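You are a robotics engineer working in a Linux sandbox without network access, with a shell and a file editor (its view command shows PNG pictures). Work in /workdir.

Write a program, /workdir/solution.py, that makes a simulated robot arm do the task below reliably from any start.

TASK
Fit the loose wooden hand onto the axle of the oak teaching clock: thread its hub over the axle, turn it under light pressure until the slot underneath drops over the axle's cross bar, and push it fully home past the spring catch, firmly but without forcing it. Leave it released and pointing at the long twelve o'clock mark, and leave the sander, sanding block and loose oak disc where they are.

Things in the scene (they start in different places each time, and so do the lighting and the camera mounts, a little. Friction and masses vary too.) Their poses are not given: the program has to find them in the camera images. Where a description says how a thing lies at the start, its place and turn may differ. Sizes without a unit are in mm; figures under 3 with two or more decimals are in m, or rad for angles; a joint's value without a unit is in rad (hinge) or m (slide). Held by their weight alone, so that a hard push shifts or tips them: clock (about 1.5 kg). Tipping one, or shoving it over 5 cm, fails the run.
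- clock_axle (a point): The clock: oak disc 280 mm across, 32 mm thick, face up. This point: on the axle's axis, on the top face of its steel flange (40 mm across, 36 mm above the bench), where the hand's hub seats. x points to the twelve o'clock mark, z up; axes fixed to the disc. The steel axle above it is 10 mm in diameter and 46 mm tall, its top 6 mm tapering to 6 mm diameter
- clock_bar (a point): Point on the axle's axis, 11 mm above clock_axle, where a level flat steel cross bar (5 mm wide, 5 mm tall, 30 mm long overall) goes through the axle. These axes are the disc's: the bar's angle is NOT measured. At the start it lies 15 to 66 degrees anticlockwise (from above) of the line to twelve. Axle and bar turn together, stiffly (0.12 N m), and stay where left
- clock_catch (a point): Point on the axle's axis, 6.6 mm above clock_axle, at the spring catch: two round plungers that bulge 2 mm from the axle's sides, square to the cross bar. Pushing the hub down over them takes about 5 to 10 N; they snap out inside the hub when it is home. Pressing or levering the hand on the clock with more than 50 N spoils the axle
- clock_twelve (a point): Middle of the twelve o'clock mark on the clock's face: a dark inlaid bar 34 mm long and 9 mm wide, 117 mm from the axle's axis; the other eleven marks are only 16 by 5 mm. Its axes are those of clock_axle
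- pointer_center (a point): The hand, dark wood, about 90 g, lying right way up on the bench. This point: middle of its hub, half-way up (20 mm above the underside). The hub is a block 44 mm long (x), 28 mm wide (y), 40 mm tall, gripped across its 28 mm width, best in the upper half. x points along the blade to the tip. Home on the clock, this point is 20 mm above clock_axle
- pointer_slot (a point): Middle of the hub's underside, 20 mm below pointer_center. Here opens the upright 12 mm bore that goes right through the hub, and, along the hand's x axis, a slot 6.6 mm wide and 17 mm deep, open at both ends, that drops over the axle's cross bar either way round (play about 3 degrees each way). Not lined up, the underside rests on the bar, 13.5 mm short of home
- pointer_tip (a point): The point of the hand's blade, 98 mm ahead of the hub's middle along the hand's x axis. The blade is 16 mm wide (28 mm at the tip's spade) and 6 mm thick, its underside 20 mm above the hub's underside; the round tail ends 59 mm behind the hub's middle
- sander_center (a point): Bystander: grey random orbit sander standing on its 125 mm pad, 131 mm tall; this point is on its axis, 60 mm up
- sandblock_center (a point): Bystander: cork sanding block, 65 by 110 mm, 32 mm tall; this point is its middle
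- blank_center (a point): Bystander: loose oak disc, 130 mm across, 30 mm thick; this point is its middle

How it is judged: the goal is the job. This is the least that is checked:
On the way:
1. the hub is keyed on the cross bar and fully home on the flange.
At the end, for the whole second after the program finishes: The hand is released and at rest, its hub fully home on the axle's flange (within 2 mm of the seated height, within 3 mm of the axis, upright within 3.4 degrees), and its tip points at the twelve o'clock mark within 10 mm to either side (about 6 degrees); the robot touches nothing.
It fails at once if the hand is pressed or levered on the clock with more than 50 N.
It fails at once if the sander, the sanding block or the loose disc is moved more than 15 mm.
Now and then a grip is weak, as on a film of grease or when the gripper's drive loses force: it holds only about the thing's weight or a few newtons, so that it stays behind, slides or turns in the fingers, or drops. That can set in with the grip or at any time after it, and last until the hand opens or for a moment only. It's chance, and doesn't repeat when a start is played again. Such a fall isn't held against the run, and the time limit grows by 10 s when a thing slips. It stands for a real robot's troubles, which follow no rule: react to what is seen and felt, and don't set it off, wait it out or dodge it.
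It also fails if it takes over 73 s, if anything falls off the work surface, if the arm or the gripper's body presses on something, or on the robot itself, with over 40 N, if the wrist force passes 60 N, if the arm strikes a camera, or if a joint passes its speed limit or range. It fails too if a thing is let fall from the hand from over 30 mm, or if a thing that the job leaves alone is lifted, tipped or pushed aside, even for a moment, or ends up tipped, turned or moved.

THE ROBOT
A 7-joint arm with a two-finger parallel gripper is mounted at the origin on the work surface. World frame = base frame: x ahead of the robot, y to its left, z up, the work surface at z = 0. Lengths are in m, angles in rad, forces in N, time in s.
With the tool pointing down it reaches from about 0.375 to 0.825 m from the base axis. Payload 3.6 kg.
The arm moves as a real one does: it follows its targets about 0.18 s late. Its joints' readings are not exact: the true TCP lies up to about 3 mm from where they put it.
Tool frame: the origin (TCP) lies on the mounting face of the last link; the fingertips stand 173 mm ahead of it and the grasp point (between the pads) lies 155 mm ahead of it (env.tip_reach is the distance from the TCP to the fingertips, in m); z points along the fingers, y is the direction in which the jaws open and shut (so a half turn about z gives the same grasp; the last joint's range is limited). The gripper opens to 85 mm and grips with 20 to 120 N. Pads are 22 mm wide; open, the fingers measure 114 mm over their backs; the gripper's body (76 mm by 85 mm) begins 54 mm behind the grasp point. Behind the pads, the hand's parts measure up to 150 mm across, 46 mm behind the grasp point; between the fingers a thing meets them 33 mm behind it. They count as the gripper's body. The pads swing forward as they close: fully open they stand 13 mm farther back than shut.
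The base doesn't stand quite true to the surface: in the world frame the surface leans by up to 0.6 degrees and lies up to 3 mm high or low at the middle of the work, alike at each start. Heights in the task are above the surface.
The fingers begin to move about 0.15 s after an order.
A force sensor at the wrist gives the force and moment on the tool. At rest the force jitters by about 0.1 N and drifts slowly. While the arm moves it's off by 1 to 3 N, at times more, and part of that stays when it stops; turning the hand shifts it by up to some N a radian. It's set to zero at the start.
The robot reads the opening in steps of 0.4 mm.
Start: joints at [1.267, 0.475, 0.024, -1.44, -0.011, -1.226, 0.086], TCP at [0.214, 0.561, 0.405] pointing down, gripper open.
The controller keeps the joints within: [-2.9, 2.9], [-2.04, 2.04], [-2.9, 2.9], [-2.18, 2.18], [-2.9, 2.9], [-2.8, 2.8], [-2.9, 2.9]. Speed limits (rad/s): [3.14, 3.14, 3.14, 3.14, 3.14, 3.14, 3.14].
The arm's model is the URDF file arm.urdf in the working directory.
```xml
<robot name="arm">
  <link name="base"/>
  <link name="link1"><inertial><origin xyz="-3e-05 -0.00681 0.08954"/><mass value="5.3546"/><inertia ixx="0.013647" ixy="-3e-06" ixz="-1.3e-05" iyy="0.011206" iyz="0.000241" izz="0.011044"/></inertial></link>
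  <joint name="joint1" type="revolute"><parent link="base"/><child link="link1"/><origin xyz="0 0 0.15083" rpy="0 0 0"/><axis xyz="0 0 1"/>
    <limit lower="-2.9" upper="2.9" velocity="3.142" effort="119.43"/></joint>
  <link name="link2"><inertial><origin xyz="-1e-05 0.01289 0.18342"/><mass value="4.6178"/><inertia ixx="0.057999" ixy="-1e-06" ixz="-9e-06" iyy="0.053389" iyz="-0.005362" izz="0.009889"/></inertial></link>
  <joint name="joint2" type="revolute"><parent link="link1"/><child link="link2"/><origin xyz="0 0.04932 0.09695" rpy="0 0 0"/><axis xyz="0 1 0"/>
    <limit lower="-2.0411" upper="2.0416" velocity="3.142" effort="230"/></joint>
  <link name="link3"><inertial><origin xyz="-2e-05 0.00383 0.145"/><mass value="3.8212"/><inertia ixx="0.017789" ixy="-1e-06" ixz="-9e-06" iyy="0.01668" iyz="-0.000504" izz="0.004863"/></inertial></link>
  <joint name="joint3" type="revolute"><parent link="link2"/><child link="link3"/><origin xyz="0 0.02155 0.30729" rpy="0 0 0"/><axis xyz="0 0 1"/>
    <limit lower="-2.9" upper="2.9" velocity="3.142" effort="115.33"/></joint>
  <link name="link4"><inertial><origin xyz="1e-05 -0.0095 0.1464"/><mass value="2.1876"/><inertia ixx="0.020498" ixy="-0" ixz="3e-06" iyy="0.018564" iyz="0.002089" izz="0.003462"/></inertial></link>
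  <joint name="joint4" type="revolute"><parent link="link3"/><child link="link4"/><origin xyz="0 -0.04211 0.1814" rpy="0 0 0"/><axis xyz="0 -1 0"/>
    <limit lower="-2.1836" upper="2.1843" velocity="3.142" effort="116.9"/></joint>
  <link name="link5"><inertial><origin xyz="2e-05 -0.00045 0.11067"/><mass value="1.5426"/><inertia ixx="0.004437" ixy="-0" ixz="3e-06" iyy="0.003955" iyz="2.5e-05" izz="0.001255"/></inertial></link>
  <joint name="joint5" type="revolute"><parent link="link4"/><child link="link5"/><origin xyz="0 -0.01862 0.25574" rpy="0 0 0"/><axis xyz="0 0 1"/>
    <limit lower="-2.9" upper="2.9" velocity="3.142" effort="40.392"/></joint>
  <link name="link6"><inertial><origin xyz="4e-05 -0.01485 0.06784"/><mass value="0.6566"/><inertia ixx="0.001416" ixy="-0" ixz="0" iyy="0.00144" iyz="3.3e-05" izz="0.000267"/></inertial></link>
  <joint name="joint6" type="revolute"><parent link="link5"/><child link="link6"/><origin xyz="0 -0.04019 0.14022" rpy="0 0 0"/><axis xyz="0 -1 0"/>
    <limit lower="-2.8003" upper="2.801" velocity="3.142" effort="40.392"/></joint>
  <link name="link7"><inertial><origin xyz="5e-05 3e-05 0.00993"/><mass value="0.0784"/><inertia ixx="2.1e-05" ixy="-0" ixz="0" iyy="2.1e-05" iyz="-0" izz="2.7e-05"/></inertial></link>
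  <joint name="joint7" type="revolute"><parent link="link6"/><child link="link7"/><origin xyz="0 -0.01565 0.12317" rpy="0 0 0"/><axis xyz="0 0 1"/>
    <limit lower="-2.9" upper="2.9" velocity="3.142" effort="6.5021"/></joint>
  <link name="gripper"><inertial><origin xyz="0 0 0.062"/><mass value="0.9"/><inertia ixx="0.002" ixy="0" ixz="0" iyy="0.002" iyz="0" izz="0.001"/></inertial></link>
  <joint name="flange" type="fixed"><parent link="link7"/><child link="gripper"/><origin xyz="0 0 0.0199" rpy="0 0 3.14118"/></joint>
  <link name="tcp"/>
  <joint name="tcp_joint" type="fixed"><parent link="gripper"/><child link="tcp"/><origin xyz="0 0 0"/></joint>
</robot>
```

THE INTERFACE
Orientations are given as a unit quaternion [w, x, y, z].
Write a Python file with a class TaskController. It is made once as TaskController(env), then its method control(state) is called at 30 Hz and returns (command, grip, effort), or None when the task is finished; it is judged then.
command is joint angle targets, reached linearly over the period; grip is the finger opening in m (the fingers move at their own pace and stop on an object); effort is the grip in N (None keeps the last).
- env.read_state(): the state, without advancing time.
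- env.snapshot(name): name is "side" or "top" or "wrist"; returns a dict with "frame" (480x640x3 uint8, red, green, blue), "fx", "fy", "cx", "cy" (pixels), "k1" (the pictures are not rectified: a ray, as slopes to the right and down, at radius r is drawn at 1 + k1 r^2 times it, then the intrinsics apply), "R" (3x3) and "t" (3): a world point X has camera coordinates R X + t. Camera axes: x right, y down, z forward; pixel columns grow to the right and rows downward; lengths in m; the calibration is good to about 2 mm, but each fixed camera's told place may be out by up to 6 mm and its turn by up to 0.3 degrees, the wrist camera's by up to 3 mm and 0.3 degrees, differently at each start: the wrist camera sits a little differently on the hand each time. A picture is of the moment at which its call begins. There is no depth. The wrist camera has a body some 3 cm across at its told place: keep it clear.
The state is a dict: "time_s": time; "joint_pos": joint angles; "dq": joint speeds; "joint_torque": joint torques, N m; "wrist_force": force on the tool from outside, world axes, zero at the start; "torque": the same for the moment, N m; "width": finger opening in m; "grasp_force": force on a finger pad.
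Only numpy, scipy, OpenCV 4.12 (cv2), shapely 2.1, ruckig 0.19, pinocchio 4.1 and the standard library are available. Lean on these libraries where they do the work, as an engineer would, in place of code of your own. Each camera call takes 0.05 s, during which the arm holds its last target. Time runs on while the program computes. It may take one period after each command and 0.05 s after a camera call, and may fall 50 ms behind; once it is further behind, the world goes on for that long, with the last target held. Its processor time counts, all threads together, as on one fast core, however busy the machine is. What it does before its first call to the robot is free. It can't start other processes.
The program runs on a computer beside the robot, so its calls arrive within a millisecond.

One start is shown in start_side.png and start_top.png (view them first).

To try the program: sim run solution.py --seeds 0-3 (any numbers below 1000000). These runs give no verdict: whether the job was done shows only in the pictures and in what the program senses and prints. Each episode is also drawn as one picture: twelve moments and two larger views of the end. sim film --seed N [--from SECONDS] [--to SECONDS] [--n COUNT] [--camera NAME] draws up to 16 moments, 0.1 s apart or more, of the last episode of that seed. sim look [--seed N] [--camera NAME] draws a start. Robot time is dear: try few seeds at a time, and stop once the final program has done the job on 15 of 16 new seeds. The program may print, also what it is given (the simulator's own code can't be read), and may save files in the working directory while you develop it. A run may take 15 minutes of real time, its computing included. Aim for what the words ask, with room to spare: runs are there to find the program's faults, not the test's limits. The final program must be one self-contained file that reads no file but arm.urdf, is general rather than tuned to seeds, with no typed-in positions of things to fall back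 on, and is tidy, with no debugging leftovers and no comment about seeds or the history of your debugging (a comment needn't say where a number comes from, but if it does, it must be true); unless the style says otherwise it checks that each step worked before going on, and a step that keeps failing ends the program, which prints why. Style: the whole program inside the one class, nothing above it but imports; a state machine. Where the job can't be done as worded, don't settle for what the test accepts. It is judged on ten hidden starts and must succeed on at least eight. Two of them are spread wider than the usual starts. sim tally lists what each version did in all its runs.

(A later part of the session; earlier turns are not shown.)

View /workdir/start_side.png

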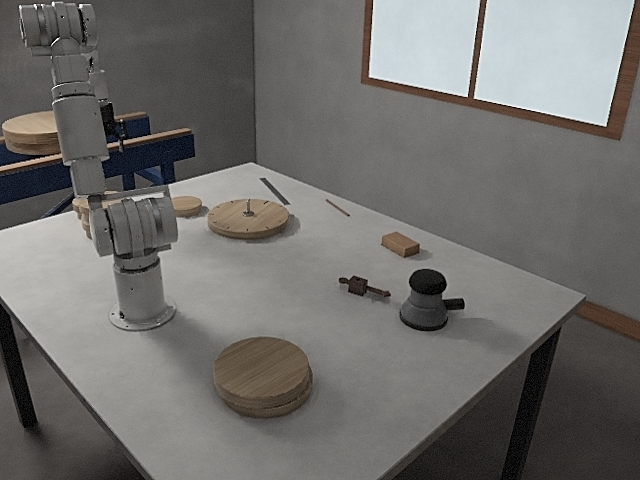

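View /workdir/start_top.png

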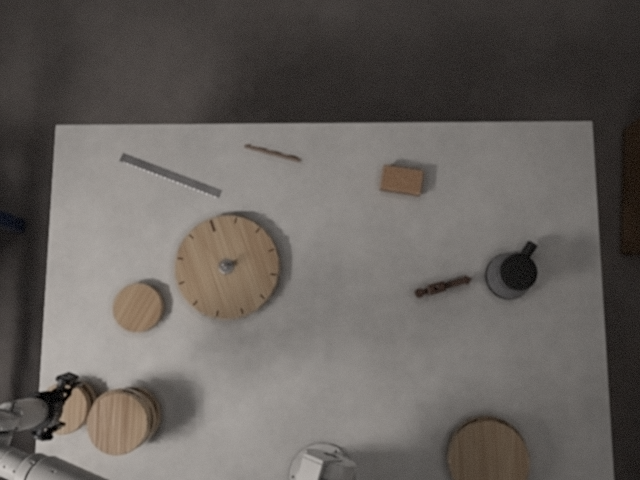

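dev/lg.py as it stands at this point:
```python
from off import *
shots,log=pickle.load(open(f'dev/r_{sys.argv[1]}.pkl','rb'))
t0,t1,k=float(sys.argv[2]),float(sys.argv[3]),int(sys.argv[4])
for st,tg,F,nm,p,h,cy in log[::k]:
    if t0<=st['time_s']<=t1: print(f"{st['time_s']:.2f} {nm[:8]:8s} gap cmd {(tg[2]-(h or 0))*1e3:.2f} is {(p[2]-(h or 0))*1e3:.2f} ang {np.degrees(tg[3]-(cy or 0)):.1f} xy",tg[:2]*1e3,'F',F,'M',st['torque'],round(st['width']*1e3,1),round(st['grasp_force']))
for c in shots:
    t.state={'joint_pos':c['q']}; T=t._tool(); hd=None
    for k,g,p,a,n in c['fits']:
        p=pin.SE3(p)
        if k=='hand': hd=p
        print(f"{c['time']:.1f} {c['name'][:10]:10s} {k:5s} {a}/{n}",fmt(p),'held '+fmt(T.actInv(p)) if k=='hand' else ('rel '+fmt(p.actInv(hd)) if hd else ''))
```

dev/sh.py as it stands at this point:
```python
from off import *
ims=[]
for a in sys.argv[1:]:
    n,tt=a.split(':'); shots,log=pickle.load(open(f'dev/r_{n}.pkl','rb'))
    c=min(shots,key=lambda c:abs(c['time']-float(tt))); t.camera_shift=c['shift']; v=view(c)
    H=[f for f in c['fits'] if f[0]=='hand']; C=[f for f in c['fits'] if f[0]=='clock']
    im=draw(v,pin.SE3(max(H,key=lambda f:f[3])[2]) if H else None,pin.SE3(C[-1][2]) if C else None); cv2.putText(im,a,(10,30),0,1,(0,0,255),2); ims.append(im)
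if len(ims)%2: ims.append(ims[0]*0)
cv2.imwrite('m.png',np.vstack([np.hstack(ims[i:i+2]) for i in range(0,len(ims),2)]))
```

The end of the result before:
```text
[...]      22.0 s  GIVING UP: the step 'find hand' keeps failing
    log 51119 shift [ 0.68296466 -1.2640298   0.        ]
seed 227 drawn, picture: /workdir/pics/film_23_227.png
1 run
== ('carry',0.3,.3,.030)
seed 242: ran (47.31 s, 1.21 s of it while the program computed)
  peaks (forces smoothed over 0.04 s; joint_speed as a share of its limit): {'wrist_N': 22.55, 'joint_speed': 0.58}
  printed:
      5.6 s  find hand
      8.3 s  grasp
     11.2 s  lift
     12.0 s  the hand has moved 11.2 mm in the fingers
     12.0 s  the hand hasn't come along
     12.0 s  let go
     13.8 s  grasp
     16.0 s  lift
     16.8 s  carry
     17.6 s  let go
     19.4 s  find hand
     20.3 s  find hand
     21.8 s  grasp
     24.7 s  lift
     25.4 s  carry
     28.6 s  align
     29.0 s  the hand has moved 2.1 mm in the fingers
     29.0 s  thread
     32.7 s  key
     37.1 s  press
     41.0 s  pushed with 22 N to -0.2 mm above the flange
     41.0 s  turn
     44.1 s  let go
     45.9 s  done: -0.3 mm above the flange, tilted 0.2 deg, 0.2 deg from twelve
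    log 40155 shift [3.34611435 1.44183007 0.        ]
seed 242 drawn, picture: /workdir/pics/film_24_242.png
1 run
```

```bash
cd /workdir; python3 dev/lg.py 23900 19.6 24 5 | cut -c1-150; python3 dev/lg.py 40155 0 0 1000 | cut -c1-150 | tail -22; python3 dev/sh.py 51119:16.9 51119:18.6 23900:22 23900:22.6
```

View /workdir/m.png

```text
19.76 align    gap cmd 60.00 is 61.97 ang 74.8 xy [586.67 119.43] F [ 0.03  0.6  -1.41] M [0.04 0.01 0.  ] 27.1 70
19.93 align    gap cmd 60.00 is 60.87 ang 74.8 xy [586.67 119.43] F [-0.11  0.14 -0.87] M [-0.02  0.02 -0.  ] 27.1 70
20.09 align    gap cmd 60.00 is 60.27 ang 74.8 xy [586.67 119.43] F [ 0.03  0.03 -0.7 ] M [ 0.  0. -0.] 27.1 70
20.31 align    gap cmd 59.89 is 59.91 ang 74.8 xy [586.84 120.35] F [ 0.12 -0.21 -0.54] M [ 0.01 -0.   -0.  ] 27.1 70
20.48 align    gap cmd 59.89 is 59.86 ang 74.8 xy [586.84 120.35] F [ 0.13 -0.12 -0.79] M [-0.01  0.01 -0.02] 27.1 70
20.64 align    gap cmd 59.85 is 59.83 ang 74.7 xy [586.86 119.46] F [ 0.09 -0.14 -0.91] M [ 0.01  0.01 -0.  ] 27.1 70
20.86 align    gap cmd 59.85 is 59.83 ang 74.7 xy [586.86 119.46] F [ 0.05 -0.24 -0.84] M [0.01 0.01 0.  ] 27.1 70
21.02 align    gap cmd 59.85 is 59.83 ang 74.7 xy [586.86 119.46] F [ 0.11 -0.14 -0.87] M [-0.01  0.01 -0.  ] 27.1 70
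21.24 align    gap cmd 59.64 is 59.62 ang 74.8 xy [586.93 118.43] F [ 0.05 -0.23 -0.82] M [-0.    0.02 -0.03] 27.1 70
21.41 align    gap cmd 59.64 is 59.62 ang 74.8 xy [586.93 118.43] F [ 0.07 -0.28 -0.77] M [-0.01  0.    0.01] 27.1 70
21.57 align    gap cmd 59.64 is 59.62 ang 74.8 xy [586.93 118.43] F [ 0.35 -0.04 -0.54] M [ 0.02 -0.   -0.  ] 27.1 70
21.79 align    gap cmd 59.85 is 59.83 ang 74.8 xy [586.62 119.27] F [ 0.26 -0.16 -0.61] M [ 0.01 -0.02 -0.01] 27.1 70
21.96 align    gap cmd 59.85 is 59.83 ang 74.8 xy [586.62 119.27] F [ 0.05 -0.04 -0.55] M [ 0.01  0.01 -0.  ] 27.1 70
22.12 align    gap cmd 59.85 is 59.83 ang 74.8 xy [586.62 119.27] F [ 0.06 -0.03 -0.7 ] M [-0.02 -0.   -0.01] 27.1 70
22.34 align    gap cmd 59.98 is 59.79 ang 74.7 xy [586.26 120.18] F [ 0.19 -0.14 -0.85] M [-0.02  0.01 -0.  ] 27.1 70
22.51 align    gap cmd 59.98 is 59.50 ang 74.7 xy [586.26 120.18] F [ 0.09 -0.18 -0.79] M [ 0.03 -0.01  0.01] 27.1 70
22.68 align    gap cmd 59.98 is 59.42 ang 74.7 xy [586.26 120.18] F [ 0.05 -0.37 -0.73] M [ 0.01  0.01 -0.01] 27.1 70
22.89 align    gap cmd 59.87 is 59.29 ang 74.7 xy [586.99 119.46] F [ 0.06 -0.26 -0.74] M [ 0.02 -0.01 -0.01] 27.1 70
23.06 align    gap cmd 59.87 is 59.29 ang 74.7 xy [586.99 119.46] F [-0.06 -0.21 -0.7 ] M [0.01 0.   0.01] 27.1 70
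23.23 align    gap cmd 59.17 is 58.59 ang 74.8 xy [587.7  118.58] F [-0.07 -0.17 -0.75] M [-0.    0.01  0.01] 27.1 70
23.44 align    gap cmd 59.17 is 58.63 ang 74.8 xy [587.7  118.58] F [-0.07 -0.01 -0.91] M [-0.  0. -0.] 27.1 70
23.61 align    gap cmd 59.17 is 59.24 ang 74.8 xy [587.7  118.58] F [ 0.25 -0.03 -0.84] M [-0.   -0.01 -0.01] 27.1 70
23.82 align    gap cmd 59.83 is 60.19 ang 74.7 xy [587.04 119.39] F [ 0.05 -0.06 -0.93] M [ 0.    0.01 -0.01] 27.1 70
23.99 align    gap cmd 59.83 is 60.19 ang 74.7 xy [587.04 119.39] F [ 0.01 -0.02 -0.84] M [-0.01 -0.   -0.  ] 27.1 70
2.4 measure cl clock 100/100 [588.44 122.29  32.27] [-0.05  0.38 -8.71] 
3.7 measure cl clock 87/100 [587.71 122.41  32.23] [-0.05  0.39 -8.68] 
5.6 measure cl clock 87/100 [589.29 119.15  32.24] [-0.16  0.33 -8.68] 
7.7 find hand  hand  96/100 [ 556.78 -246.38   -3.54] [-0.2  -0.11 79.58] held [   0.94   -2.45 -203.56] [-0.15 -0.12 -0.24]
9.5 grasp      hand  98/100 [ 556.1 -245.9   -3.5] [ 0.2   0.46 79.59] held [ -0.04   0.97 -30.34] [ 0.22  0.46 -0.04]
10.5 grasp      hand  80/100 [ 558.12 -246.34   -3.66] [-0.01  0.09 79.99] held [  0.53   0.04 -30.37] [0.23 0.05 0.41]
11.3 lift       hand  75/100 [ 555.85 -246.82    2.06] [ 0.    2.59 79.94] held [ -0.71  -0.11 -35.34] [-0.1   2.61  0.37]
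11.3 lift       hand  75/100 [ 555.84 -246.81    2.07] [ 0.    2.56 79.92] held [ -0.7   -0.09 -35.33] [-0.1   2.58  0.35]
11.3 lift       hand  77/100 [ 555.75 -246.9     2.34] [ 0.01  2.15 79.82] held [ -0.8   -0.02 -35.06] [-0.1   2.17  0.25]
11.3 lift       hand  75/100 [ 555.84 -246.82    2.04] [ 0.    2.56 79.93] held [ -0.71  -0.1  -35.36] [-0.1   2.58  0.36]
11.3 lift       hand  44/100 [ 556.07 -245.38   18.99] [ 0.   -5.68 79.9 ] held [  0.76  -0.03 -18.42] [-0.11 -5.66  0.34]
11.3 lift       hand  74/100 [ 555.85 -246.82    2.05] [ 0.    2.55 79.94] held [ -0.7   -0.1  -35.35] [-0.1   2.57  0.36]
11.3 lift       hand  75/100 [ 555.85 -246.83    2.04] [ 0.    2.56 79.94] held [ -0.72  -0.1  -35.37] [-0.1   2.58  0.37]
11.3 lift       hand  52/100 [ 555.36 -248.88   13.75] [ 0.    9.66 79.81] held [ -2.81   0.02 -23.65] [-0.11  9.68  0.22]
11.3 lift       hand  75/100 [ 555.84 -246.85    2.04] [ 0.    2.66 79.95] held [ -0.74  -0.1  -35.37] [-0.1   2.68  0.37]
11.3 lift       hand  74/100 [ 555.75 -246.87    1.94] [ 0.    2.4  79.84] held [ -0.77  -0.02 -35.47] [-0.1   2.42  0.27]
11.3 lift       hand  74/100 [ 555.84 -246.83    2.06] [ 0.    2.6  79.93] held [ -0.71  -0.1  -35.34] [-0.1   2.62  0.36]
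11.3 lift       hand  74/100 [ 555.85 -246.8     2.09] [ 0.    2.57 79.94] held [ -0.69  -0.1  -35.32] [-0.1   2.59  0.36]
11.3 lift       hand  48/100 [ 556.12 -245.28   18.03] [-0.   -8.19 79.93] held [  0.86  -0.07 -19.38] [-0.11 -8.17  0.38]
11.3 lift       hand  75/100 [ 555.85 -246.81    2.  ] [ 0.    2.46 79.94] held [ -0.7   -0.1  -35.41] [-0.1   2.49  0.36]
11.3 lift       hand  49/100 [ 556.2  -244.32   21.52] [ 0.   -6.62 79.82] held [  1.82   0.04 -15.89] [-0.11 -6.59  0.27]
11.3 lift       hand  66/100 [ 555.17 -249.94   -2.04] [-0.01  2.63 79.85] held [ -3.9   -0.01 -39.44] [-0.11  2.65  0.28]
11.3 lift       hand  50/100 [ 554.23 -254.7    -3.94] [-0.    9.25 79.78] held [ -8.75   0.05 -41.35] [-0.11  9.27  0.19]
11.3 lift       hand  39/100 [ 554.04 -255.83    4.19] [ 0.    3.76 79.75] held [ -9.89   0.05 -33.21] [-0.11  3.78  0.17]
11.3 lift       hand  43/100 [ 554.71 -252.45    4.24] [ 0.   19.17 79.84] held [ -6.45   0.   -33.16] [-0.11 19.19  0.23]
11.3 lift       hand  48/100 [ 555.   -251.62    5.02] [ 0.    5.6  79.96] held [ -5.58  -0.14 -32.39] [-0.11  5.62  0.37]
11.3 lift       hand  43/100 [ 557.59 -236.13    9.01] [ -0.   -22.77  79.69] held [ 10.12   0.13 -28.4 ] [ -0.12 -22.75   0.17]
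11.3 lift       hand  74/100 [ 555.85 -246.81    2.04] [ 0.    2.53 79.93] held [ -0.7   -0.1  -35.36] [-0.1   2.55  0.36]
11.3 lift       hand  36/100 [ 557.38 -236.23    9.71] [ -0.   -22.84  79.45] held [  9.99   0.32 -27.7 ] [ -0.12 -22.82  -0.08]
11.3 lift       hand  74/100 [ 555.85 -246.81    2.01] [ 0.    2.52 79.94] held [ -0.69  -0.1  -35.39] [-0.1   2.55  0.36]
11.3 lift       hand  46/100 [ 556.22 -243.86   19.73] [  0.   -12.23  79.76] held [  2.28   0.1  -17.68] [ -0.1  -12.21   0.21]
13.9 let go     hand  100/100 [ 557.93 -249.32   -3.68] [ 0.14 -0.24 76.65] held [  -2.64   -1.91 -101.9 ] [ 0.12 -0.24 -2.93]
15.0 grasp      hand  99/100 [ 557.83 -249.37   -3.57] [-0.13  0.4  76.75] held [  0.66   0.33 -30.32] [-0.09  0.39  0.16]
16.1 grasp      hand  85/100 [ 559.02 -249.72   -3.76] [-0.    0.14 76.82] held [  0.71   0.12 -30.34] [0.21 0.1  0.23]
16.8 lift       hand  85/100 [ 557.21 -248.64    6.86] [ 0.    0.49 76.88] held [  0.59   0.04 -30.42] [-0.11  0.5   0.25]
20.1 align      hand  81/100 [586.83 118.91  92.27] [ 0.    0.57 66.18] held [  0.42   0.1  -30.6 ] [0.05 0.58 0.2 ]
20.1 align      clock 72/100 [586.82 119.96  32.17] [-0.    0.42 -8.69] rel [-0.28 -1.04 60.1 ] [-0.41  0.46 74.87]
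20.6 align      hand  83/100 [586.92 120.78  92.05] [ 0.    0.57 66.27] held [  0.45   0.08 -30.59] [-0.    0.57  0.21]
20.6 align      clock 73/100 [586.78 120.01  32.22] [-0.    0.39 -8.68] rel [-0.38  0.78 59.83] [-0.37  0.46 74.94]
21.2 align      hand  86/100 [586.94 120.9   91.84] [ 0.    0.38 66.33] held [  0.5    0.09 -30.8 ] [-0.    0.39  0.2 ]
21.2 align      clock 74/100 [586.82 119.98  32.23] [ 0.03  0.41 -8.68] rel [-0.45  0.96 59.61] [-0.4   0.3  75.01]
21.7 align      hand  80/100 [587.28 119.01  92.03] [ 0.    0.57 66.28] held [  0.42   0.1  -30.62] [0.   0.57 0.2 ]
21.7 align      clock 72/100 [586.8  119.97  32.19] [ 0.    0.41 -8.69] rel [ 0.19 -0.87 59.84] [-0.39  0.46 74.96]
22.2 align      hand  81/100 [587.28 118.95  92.16] [ 0.    0.64 66.21] held [  0.39   0.1  -30.49] [0.   0.64 0.2 ]
22.2 align      clock 71/100 [586.78 119.99  32.2 ] [ 0.    0.36 -8.66] rel [ 0.28 -0.96 59.96] [-0.35  0.55 74.87]
22.7 align      hand  81/100 [586.27 120.61  91.55] [ 0.    0.59 66.28] held [  0.46   0.07 -30.54] [-0.04  0.55  0.2 ]
22.7 align      clock 74/100 [586.83 120.    32.24] [-0.02  0.4  -8.67] rel [-1.06  0.5  59.3 ] [-0.38  0.46 74.94]
23.2 align      hand  80/100 [586.34 120.88  90.82] [ 0.   -0.12 66.33] held [  0.72   0.09 -31.26] [-0.04 -0.16  0.18]
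23.2 align      clock 73/100 [586.82 120.    32.24] [-0.04  0.41 -8.68] rel [-1.04  0.76 58.58] [-0.38 -0.27 75.01]
23.7 align      hand  84/100 [587.57 119.06  92.31] [ 0.    0.48 66.26] held [  0.47   0.11 -30.63] [0.01 0.49 0.19]
23.7 align      clock 72/100 [586.77 119.98  32.19] [ 0.02  0.35 -8.67] rel [ 0.56 -0.77 60.12] [-0.34  0.41 74.93]
24.3 align      hand  81/100 [587.67 118.97  92.45] [ 0.    0.66 66.19] held [  0.37   0.1  -30.57] [0.02 0.68 0.19]
24.3 align      clock 72/100 [586.81 119.96  32.13] [-0.    0.38 -8.68] rel [ 0.59 -0.85 60.32] [-0.37  0.56 74.87]
24.8 align      hand  81/100 [586.74 120.78  91.94] [ 0.    0.63 66.29] held [  0.42   0.08 -30.54] [-0.01  0.62  0.2 ]
24.8 align      clock 74/100 [586.81 120.    32.22] [ 0.01  0.39 -8.67] rel [-0.59  0.77 59.72] [-0.38  0.54 74.95]
25.3 align      hand  81/100 [586.38 120.71  91.78] [ 0.    0.66 66.35] held [  0.44   0.08 -30.42] [-0.03  0.64  0.2 ]
25.3 align      clock 74/100 [586.82 120.    32.24] [-0.01  0.39 -8.68] rel [-0.95  0.63 59.54] [-0.37  0.55 75.02]
25.8 align      hand  85/100 [586.79 118.85  91.41] [ 0.    0.46 66.29] held [  0.47   0.06 -30.78] [-0.03  0.44  0.21]
25.8 align      clock 73/100 [586.79 119.96  32.14] [ 0.01  0.4  -8.68] rel [-0.25 -1.1  59.27] [-0.38  0.37 74.96]
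26.3 align      hand  82/100 [587.06 118.88  92.07] [ 0.    0.58 66.21] held [  0.46   0.07 -30.57] [-0.04  0.55  0.21]
26.3 align      clock 72/100 [586.83 119.95  32.14] [ 0.04  0.42 -8.69] rel [-0.06 -0.98 59.92] [-0.41  0.5  74.9 ]
26.8 align      hand  82/100 [587.37 120.87  92.45] [ 0.    0.59 66.26] held [  0.42   0.12 -30.62] [0.02 0.61 0.18]
26.8 align      clock 73/100 [586.82 120.    32.25] [-0.01  0.39 -8.68] rel [ 0.    0.92 60.2 ] [-0.37  0.47 74.93]
27.4 align      hand  83/100 [587.39 120.91  92.41] [ 0.    0.52 66.34] held [  0.43   0.11 -30.67] [0.02 0.54 0.2 ]
27.4 align      clock 73/100 [586.83 119.98  32.19] [-0.06  0.41 -8.68] rel [-0.01  0.94 60.22] [-0.38  0.36 75.01]
27.9 align      hand  81/100 [586.68 118.93  91.88] [ 0.    0.75 66.29] held [  0.43   0.07 -30.41] [-0.03  0.73  0.21]
27.9 align      clock 72/100 [586.82 119.97  32.2 ] [ 0.06  0.43 -8.69] rel [-0.42 -0.99 59.69] [-0.43  0.7  74.97]
28.4 align      hand  80/100 [586.68 118.87  91.97] [ 0.    0.62 66.24] held [  0.4    0.07 -30.58] [-0.01  0.61  0.21]
28.4 align      clock 73/100 [586.76 119.98  32.17] [ 0.02  0.38 -8.67] rel [-0.3  -1.09 59.79] [-0.37  0.54 74.91]
28.9 align      hand  82/100 [586.69 120.54  92.32] [ 0.    0.51 66.27] held [  0.47   0.1  -30.58] [0.   0.51 0.19]
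28.9 align      clock 75/100 [586.79 119.99  32.18] [-0.02  0.39 -8.67] rel [-0.59  0.51 60.13] [-0.37  0.38 74.93]
32.6 thread     hand  81/100 [587.38 119.83  48.92] [ 0.    0.67 66.27] held [  0.37   0.1  -30.5 ] [0.01 0.67 0.2 ]
36.5 key        hand  84/100 [585.87 118.5   39.38] [ 0.01  4.41 52.07] held [ -1.58   0.47 -33.46] [0.01 4.4  0.41]
38.3 let go     hand  100/100 [585.81 118.46  40.73] [ 0.64  5.91 52.33] held [ -1.61   0.3  -91.78] [0.63 5.89 0.66]
38.3 let go     clock 88/100 [586.85 119.99  32.22] [-0.04  0.38 -8.69] rel [-0.86 -1.68  8.5 ] [ 0.33  5.69 60.99]
39.4 grasp      hand  98/100 [585.43 118.5   40.92] [ 0.88  6.38 52.37] held [ -3.5    0.75 -30.05] [0.9  6.41 0.04]
40.5 grasp      hand  89/100 [585.79 118.45  40.09] [ 0.01  4.97 52.43] held [ -3.21   0.17 -30.48] [-0.    4.97  0.09]
40.7 key        hand  86/100 [585.8  118.46  40.13] [ 0.01  4.92 52.43] held [ -3.2    0.17 -30.44] [-0.    4.92  0.08]
43.8 press      hand  84/100 [585.98 118.16  33.24] [ 0.    5.5  52.72] held [ -3.14  -0.02 -29.98] [0.11 5.61 0.35]
47.2 turn       hand  87/100 [584.83 119.93  33.27] [ 0.01  5.39 -9.13] held [ -3.    -0.03 -29.88] [-0.06  5.61  0.15]
49.0 let go     hand  98/100 [585.94 120.13  32.04] [-0.29  0.39 -8.55] held [  0.29   2.63 -90.93] [-0.28  0.36  0.6 ]
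49.0 let go     clock 84/100 [586.83 120.03  32.3 ] [-0.14  0.35 -8.69] rel [-0.89 -0.04 -0.27] [-0.16  0.04  0.14]
10.2 grasp      hand  99/100 [ 493.77 -360.16   -1.98] [ -0.13   0.97 -19.53] held [ -1.21   0.76 -29.9 ] [-0.13  0.99  0.03]
11.2 grasp      hand  97/100 [ 494.51 -361.1    -2.05] [  0.01   0.6  -19.67] held [ -1.04   0.35 -29.6 ] [ 0.05  0.78 -0.09]
12.0 lift       hand  97/100 [ 493.36 -360.42   -2.13] [  0.01   0.38 -19.63] held [ -0.43   0.22 -40.77] [-0.02  0.27 -0.07]
13.8 let go     hand  100/100 [ 493.47 -360.89   -2.16] [ -0.24   0.38 -19.65] held [  -0.87    0.   -101.47] [-0.25  0.35 -0.08]
15.0 grasp      hand  100/100 [ 493.24 -360.39   -1.89] [ -0.18   1.07 -19.62] held [ -0.84   0.3  -30.18] [-0.17  1.11  0.03]
16.0 grasp      hand  98/100 [ 494.41 -360.99   -2.11] [  0.01   0.35 -19.68] held [ -0.58   0.34 -30.19] [ 0.08  0.56 -0.07]
16.8 lift       hand  98/100 [ 492.46 -360.04    8.51] [  0.01   0.58 -19.63] held [ -0.57   0.24 -30.29] [0.   0.47 0.  ]
19.4 let go     hand  36/100 [ 502.27 -343.63   48.3 ] [ 14.49   4.72 -30.67] held [   2.49   18.65 -135.91] [ 14.5    4.7  -11.03]
19.4 let go     hand  28/100 [ 506.99 -344.97   23.31] [ 17.91  -1.42 -29.73] held [   7.4    18.97 -160.9 ] [ 17.91  -1.44 -10.09]
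20.3 find hand  hand  100/100 [ 507.87 -346.48   -2.4 ] [ -0.77   0.17 -34.51] held [   9.28   17.62 -202.28] [ -0.78   0.16 -14.86]
21.8 find hand  hand  99/100 [ 508.02 -346.26   -2.14] [ -0.14   0.24 -34.64] held [  -0.22    1.53 -202.6 ] [-0.16  0.29  0.02]
23.6 grasp      hand  99/100 [ 507.73 -345.09   -1.99] [ -0.21   1.17 -34.52] held [ -1.29   0.57 -30.22] [-0.23  1.2   0.13]
24.7 grasp      hand  94/100 [ 508.51 -345.81   -2.35] [  0.01   0.19 -34.63] held [ -0.94   0.28 -30.42] [ 0.    0.35 -0.07]
25.4 lift       hand  95/100 [ 506.77 -344.96    8.39] [  0.01   0.56 -34.65] held [ -1.03   0.27 -30.4 ] [ 0.02  0.44 -0.03]
29.0 align      hand  96/100 [552.42  64.73  92.37] [ 0.01  2.33 55.81] held [ -1.8    0.35 -32.3 ] [ 0.04  2.33 -0.06]
29.0 align      clock 76/100 [552.92  65.72  34.04] [ -0.1    0.21 -19.15] rel [-0.35 -1.2  58.33] [-0.17  2.18 74.96]
32.7 thread     hand  94/100 [552.89  65.83  50.78] [ 0.01  2.46 55.79] held [ -1.8    0.35 -32.19] [ 0.01  2.46 -0.07]
37.1 key        hand  97/100 [552.75  65.77  44.08] [ 0.01  2.48 34.57] held [ -1.86   0.34 -32.27] [ 0.    2.47 -0.07]
41.0 press      hand  93/100 [552.96  65.91  33.87] [ 0.01  1.94 34.57] held [ -1.72   0.32 -32.11] [ 0.09  2.03 -0.08]
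44.1 turn       hand  89/100 [553.21  65.94  33.85] [  0.01   1.55 -18.95] held [ -1.65   0.22 -32.06] [ 0.21  1.78 -0.06]
45.9 let go     hand  99/100 [553.11  65.82  33.8 ] [ -0.15   0.25 -18.93] held [  0.54   0.83 -91.94] [-0.13  0.22  0.25]
45.9 let go     clock 90/100 [552.99  65.78  34.13] [ -0.32   0.29 -19.16] rel [ 0.1   0.08 -0.33] [ 0.17 -0.05  0.23]
```

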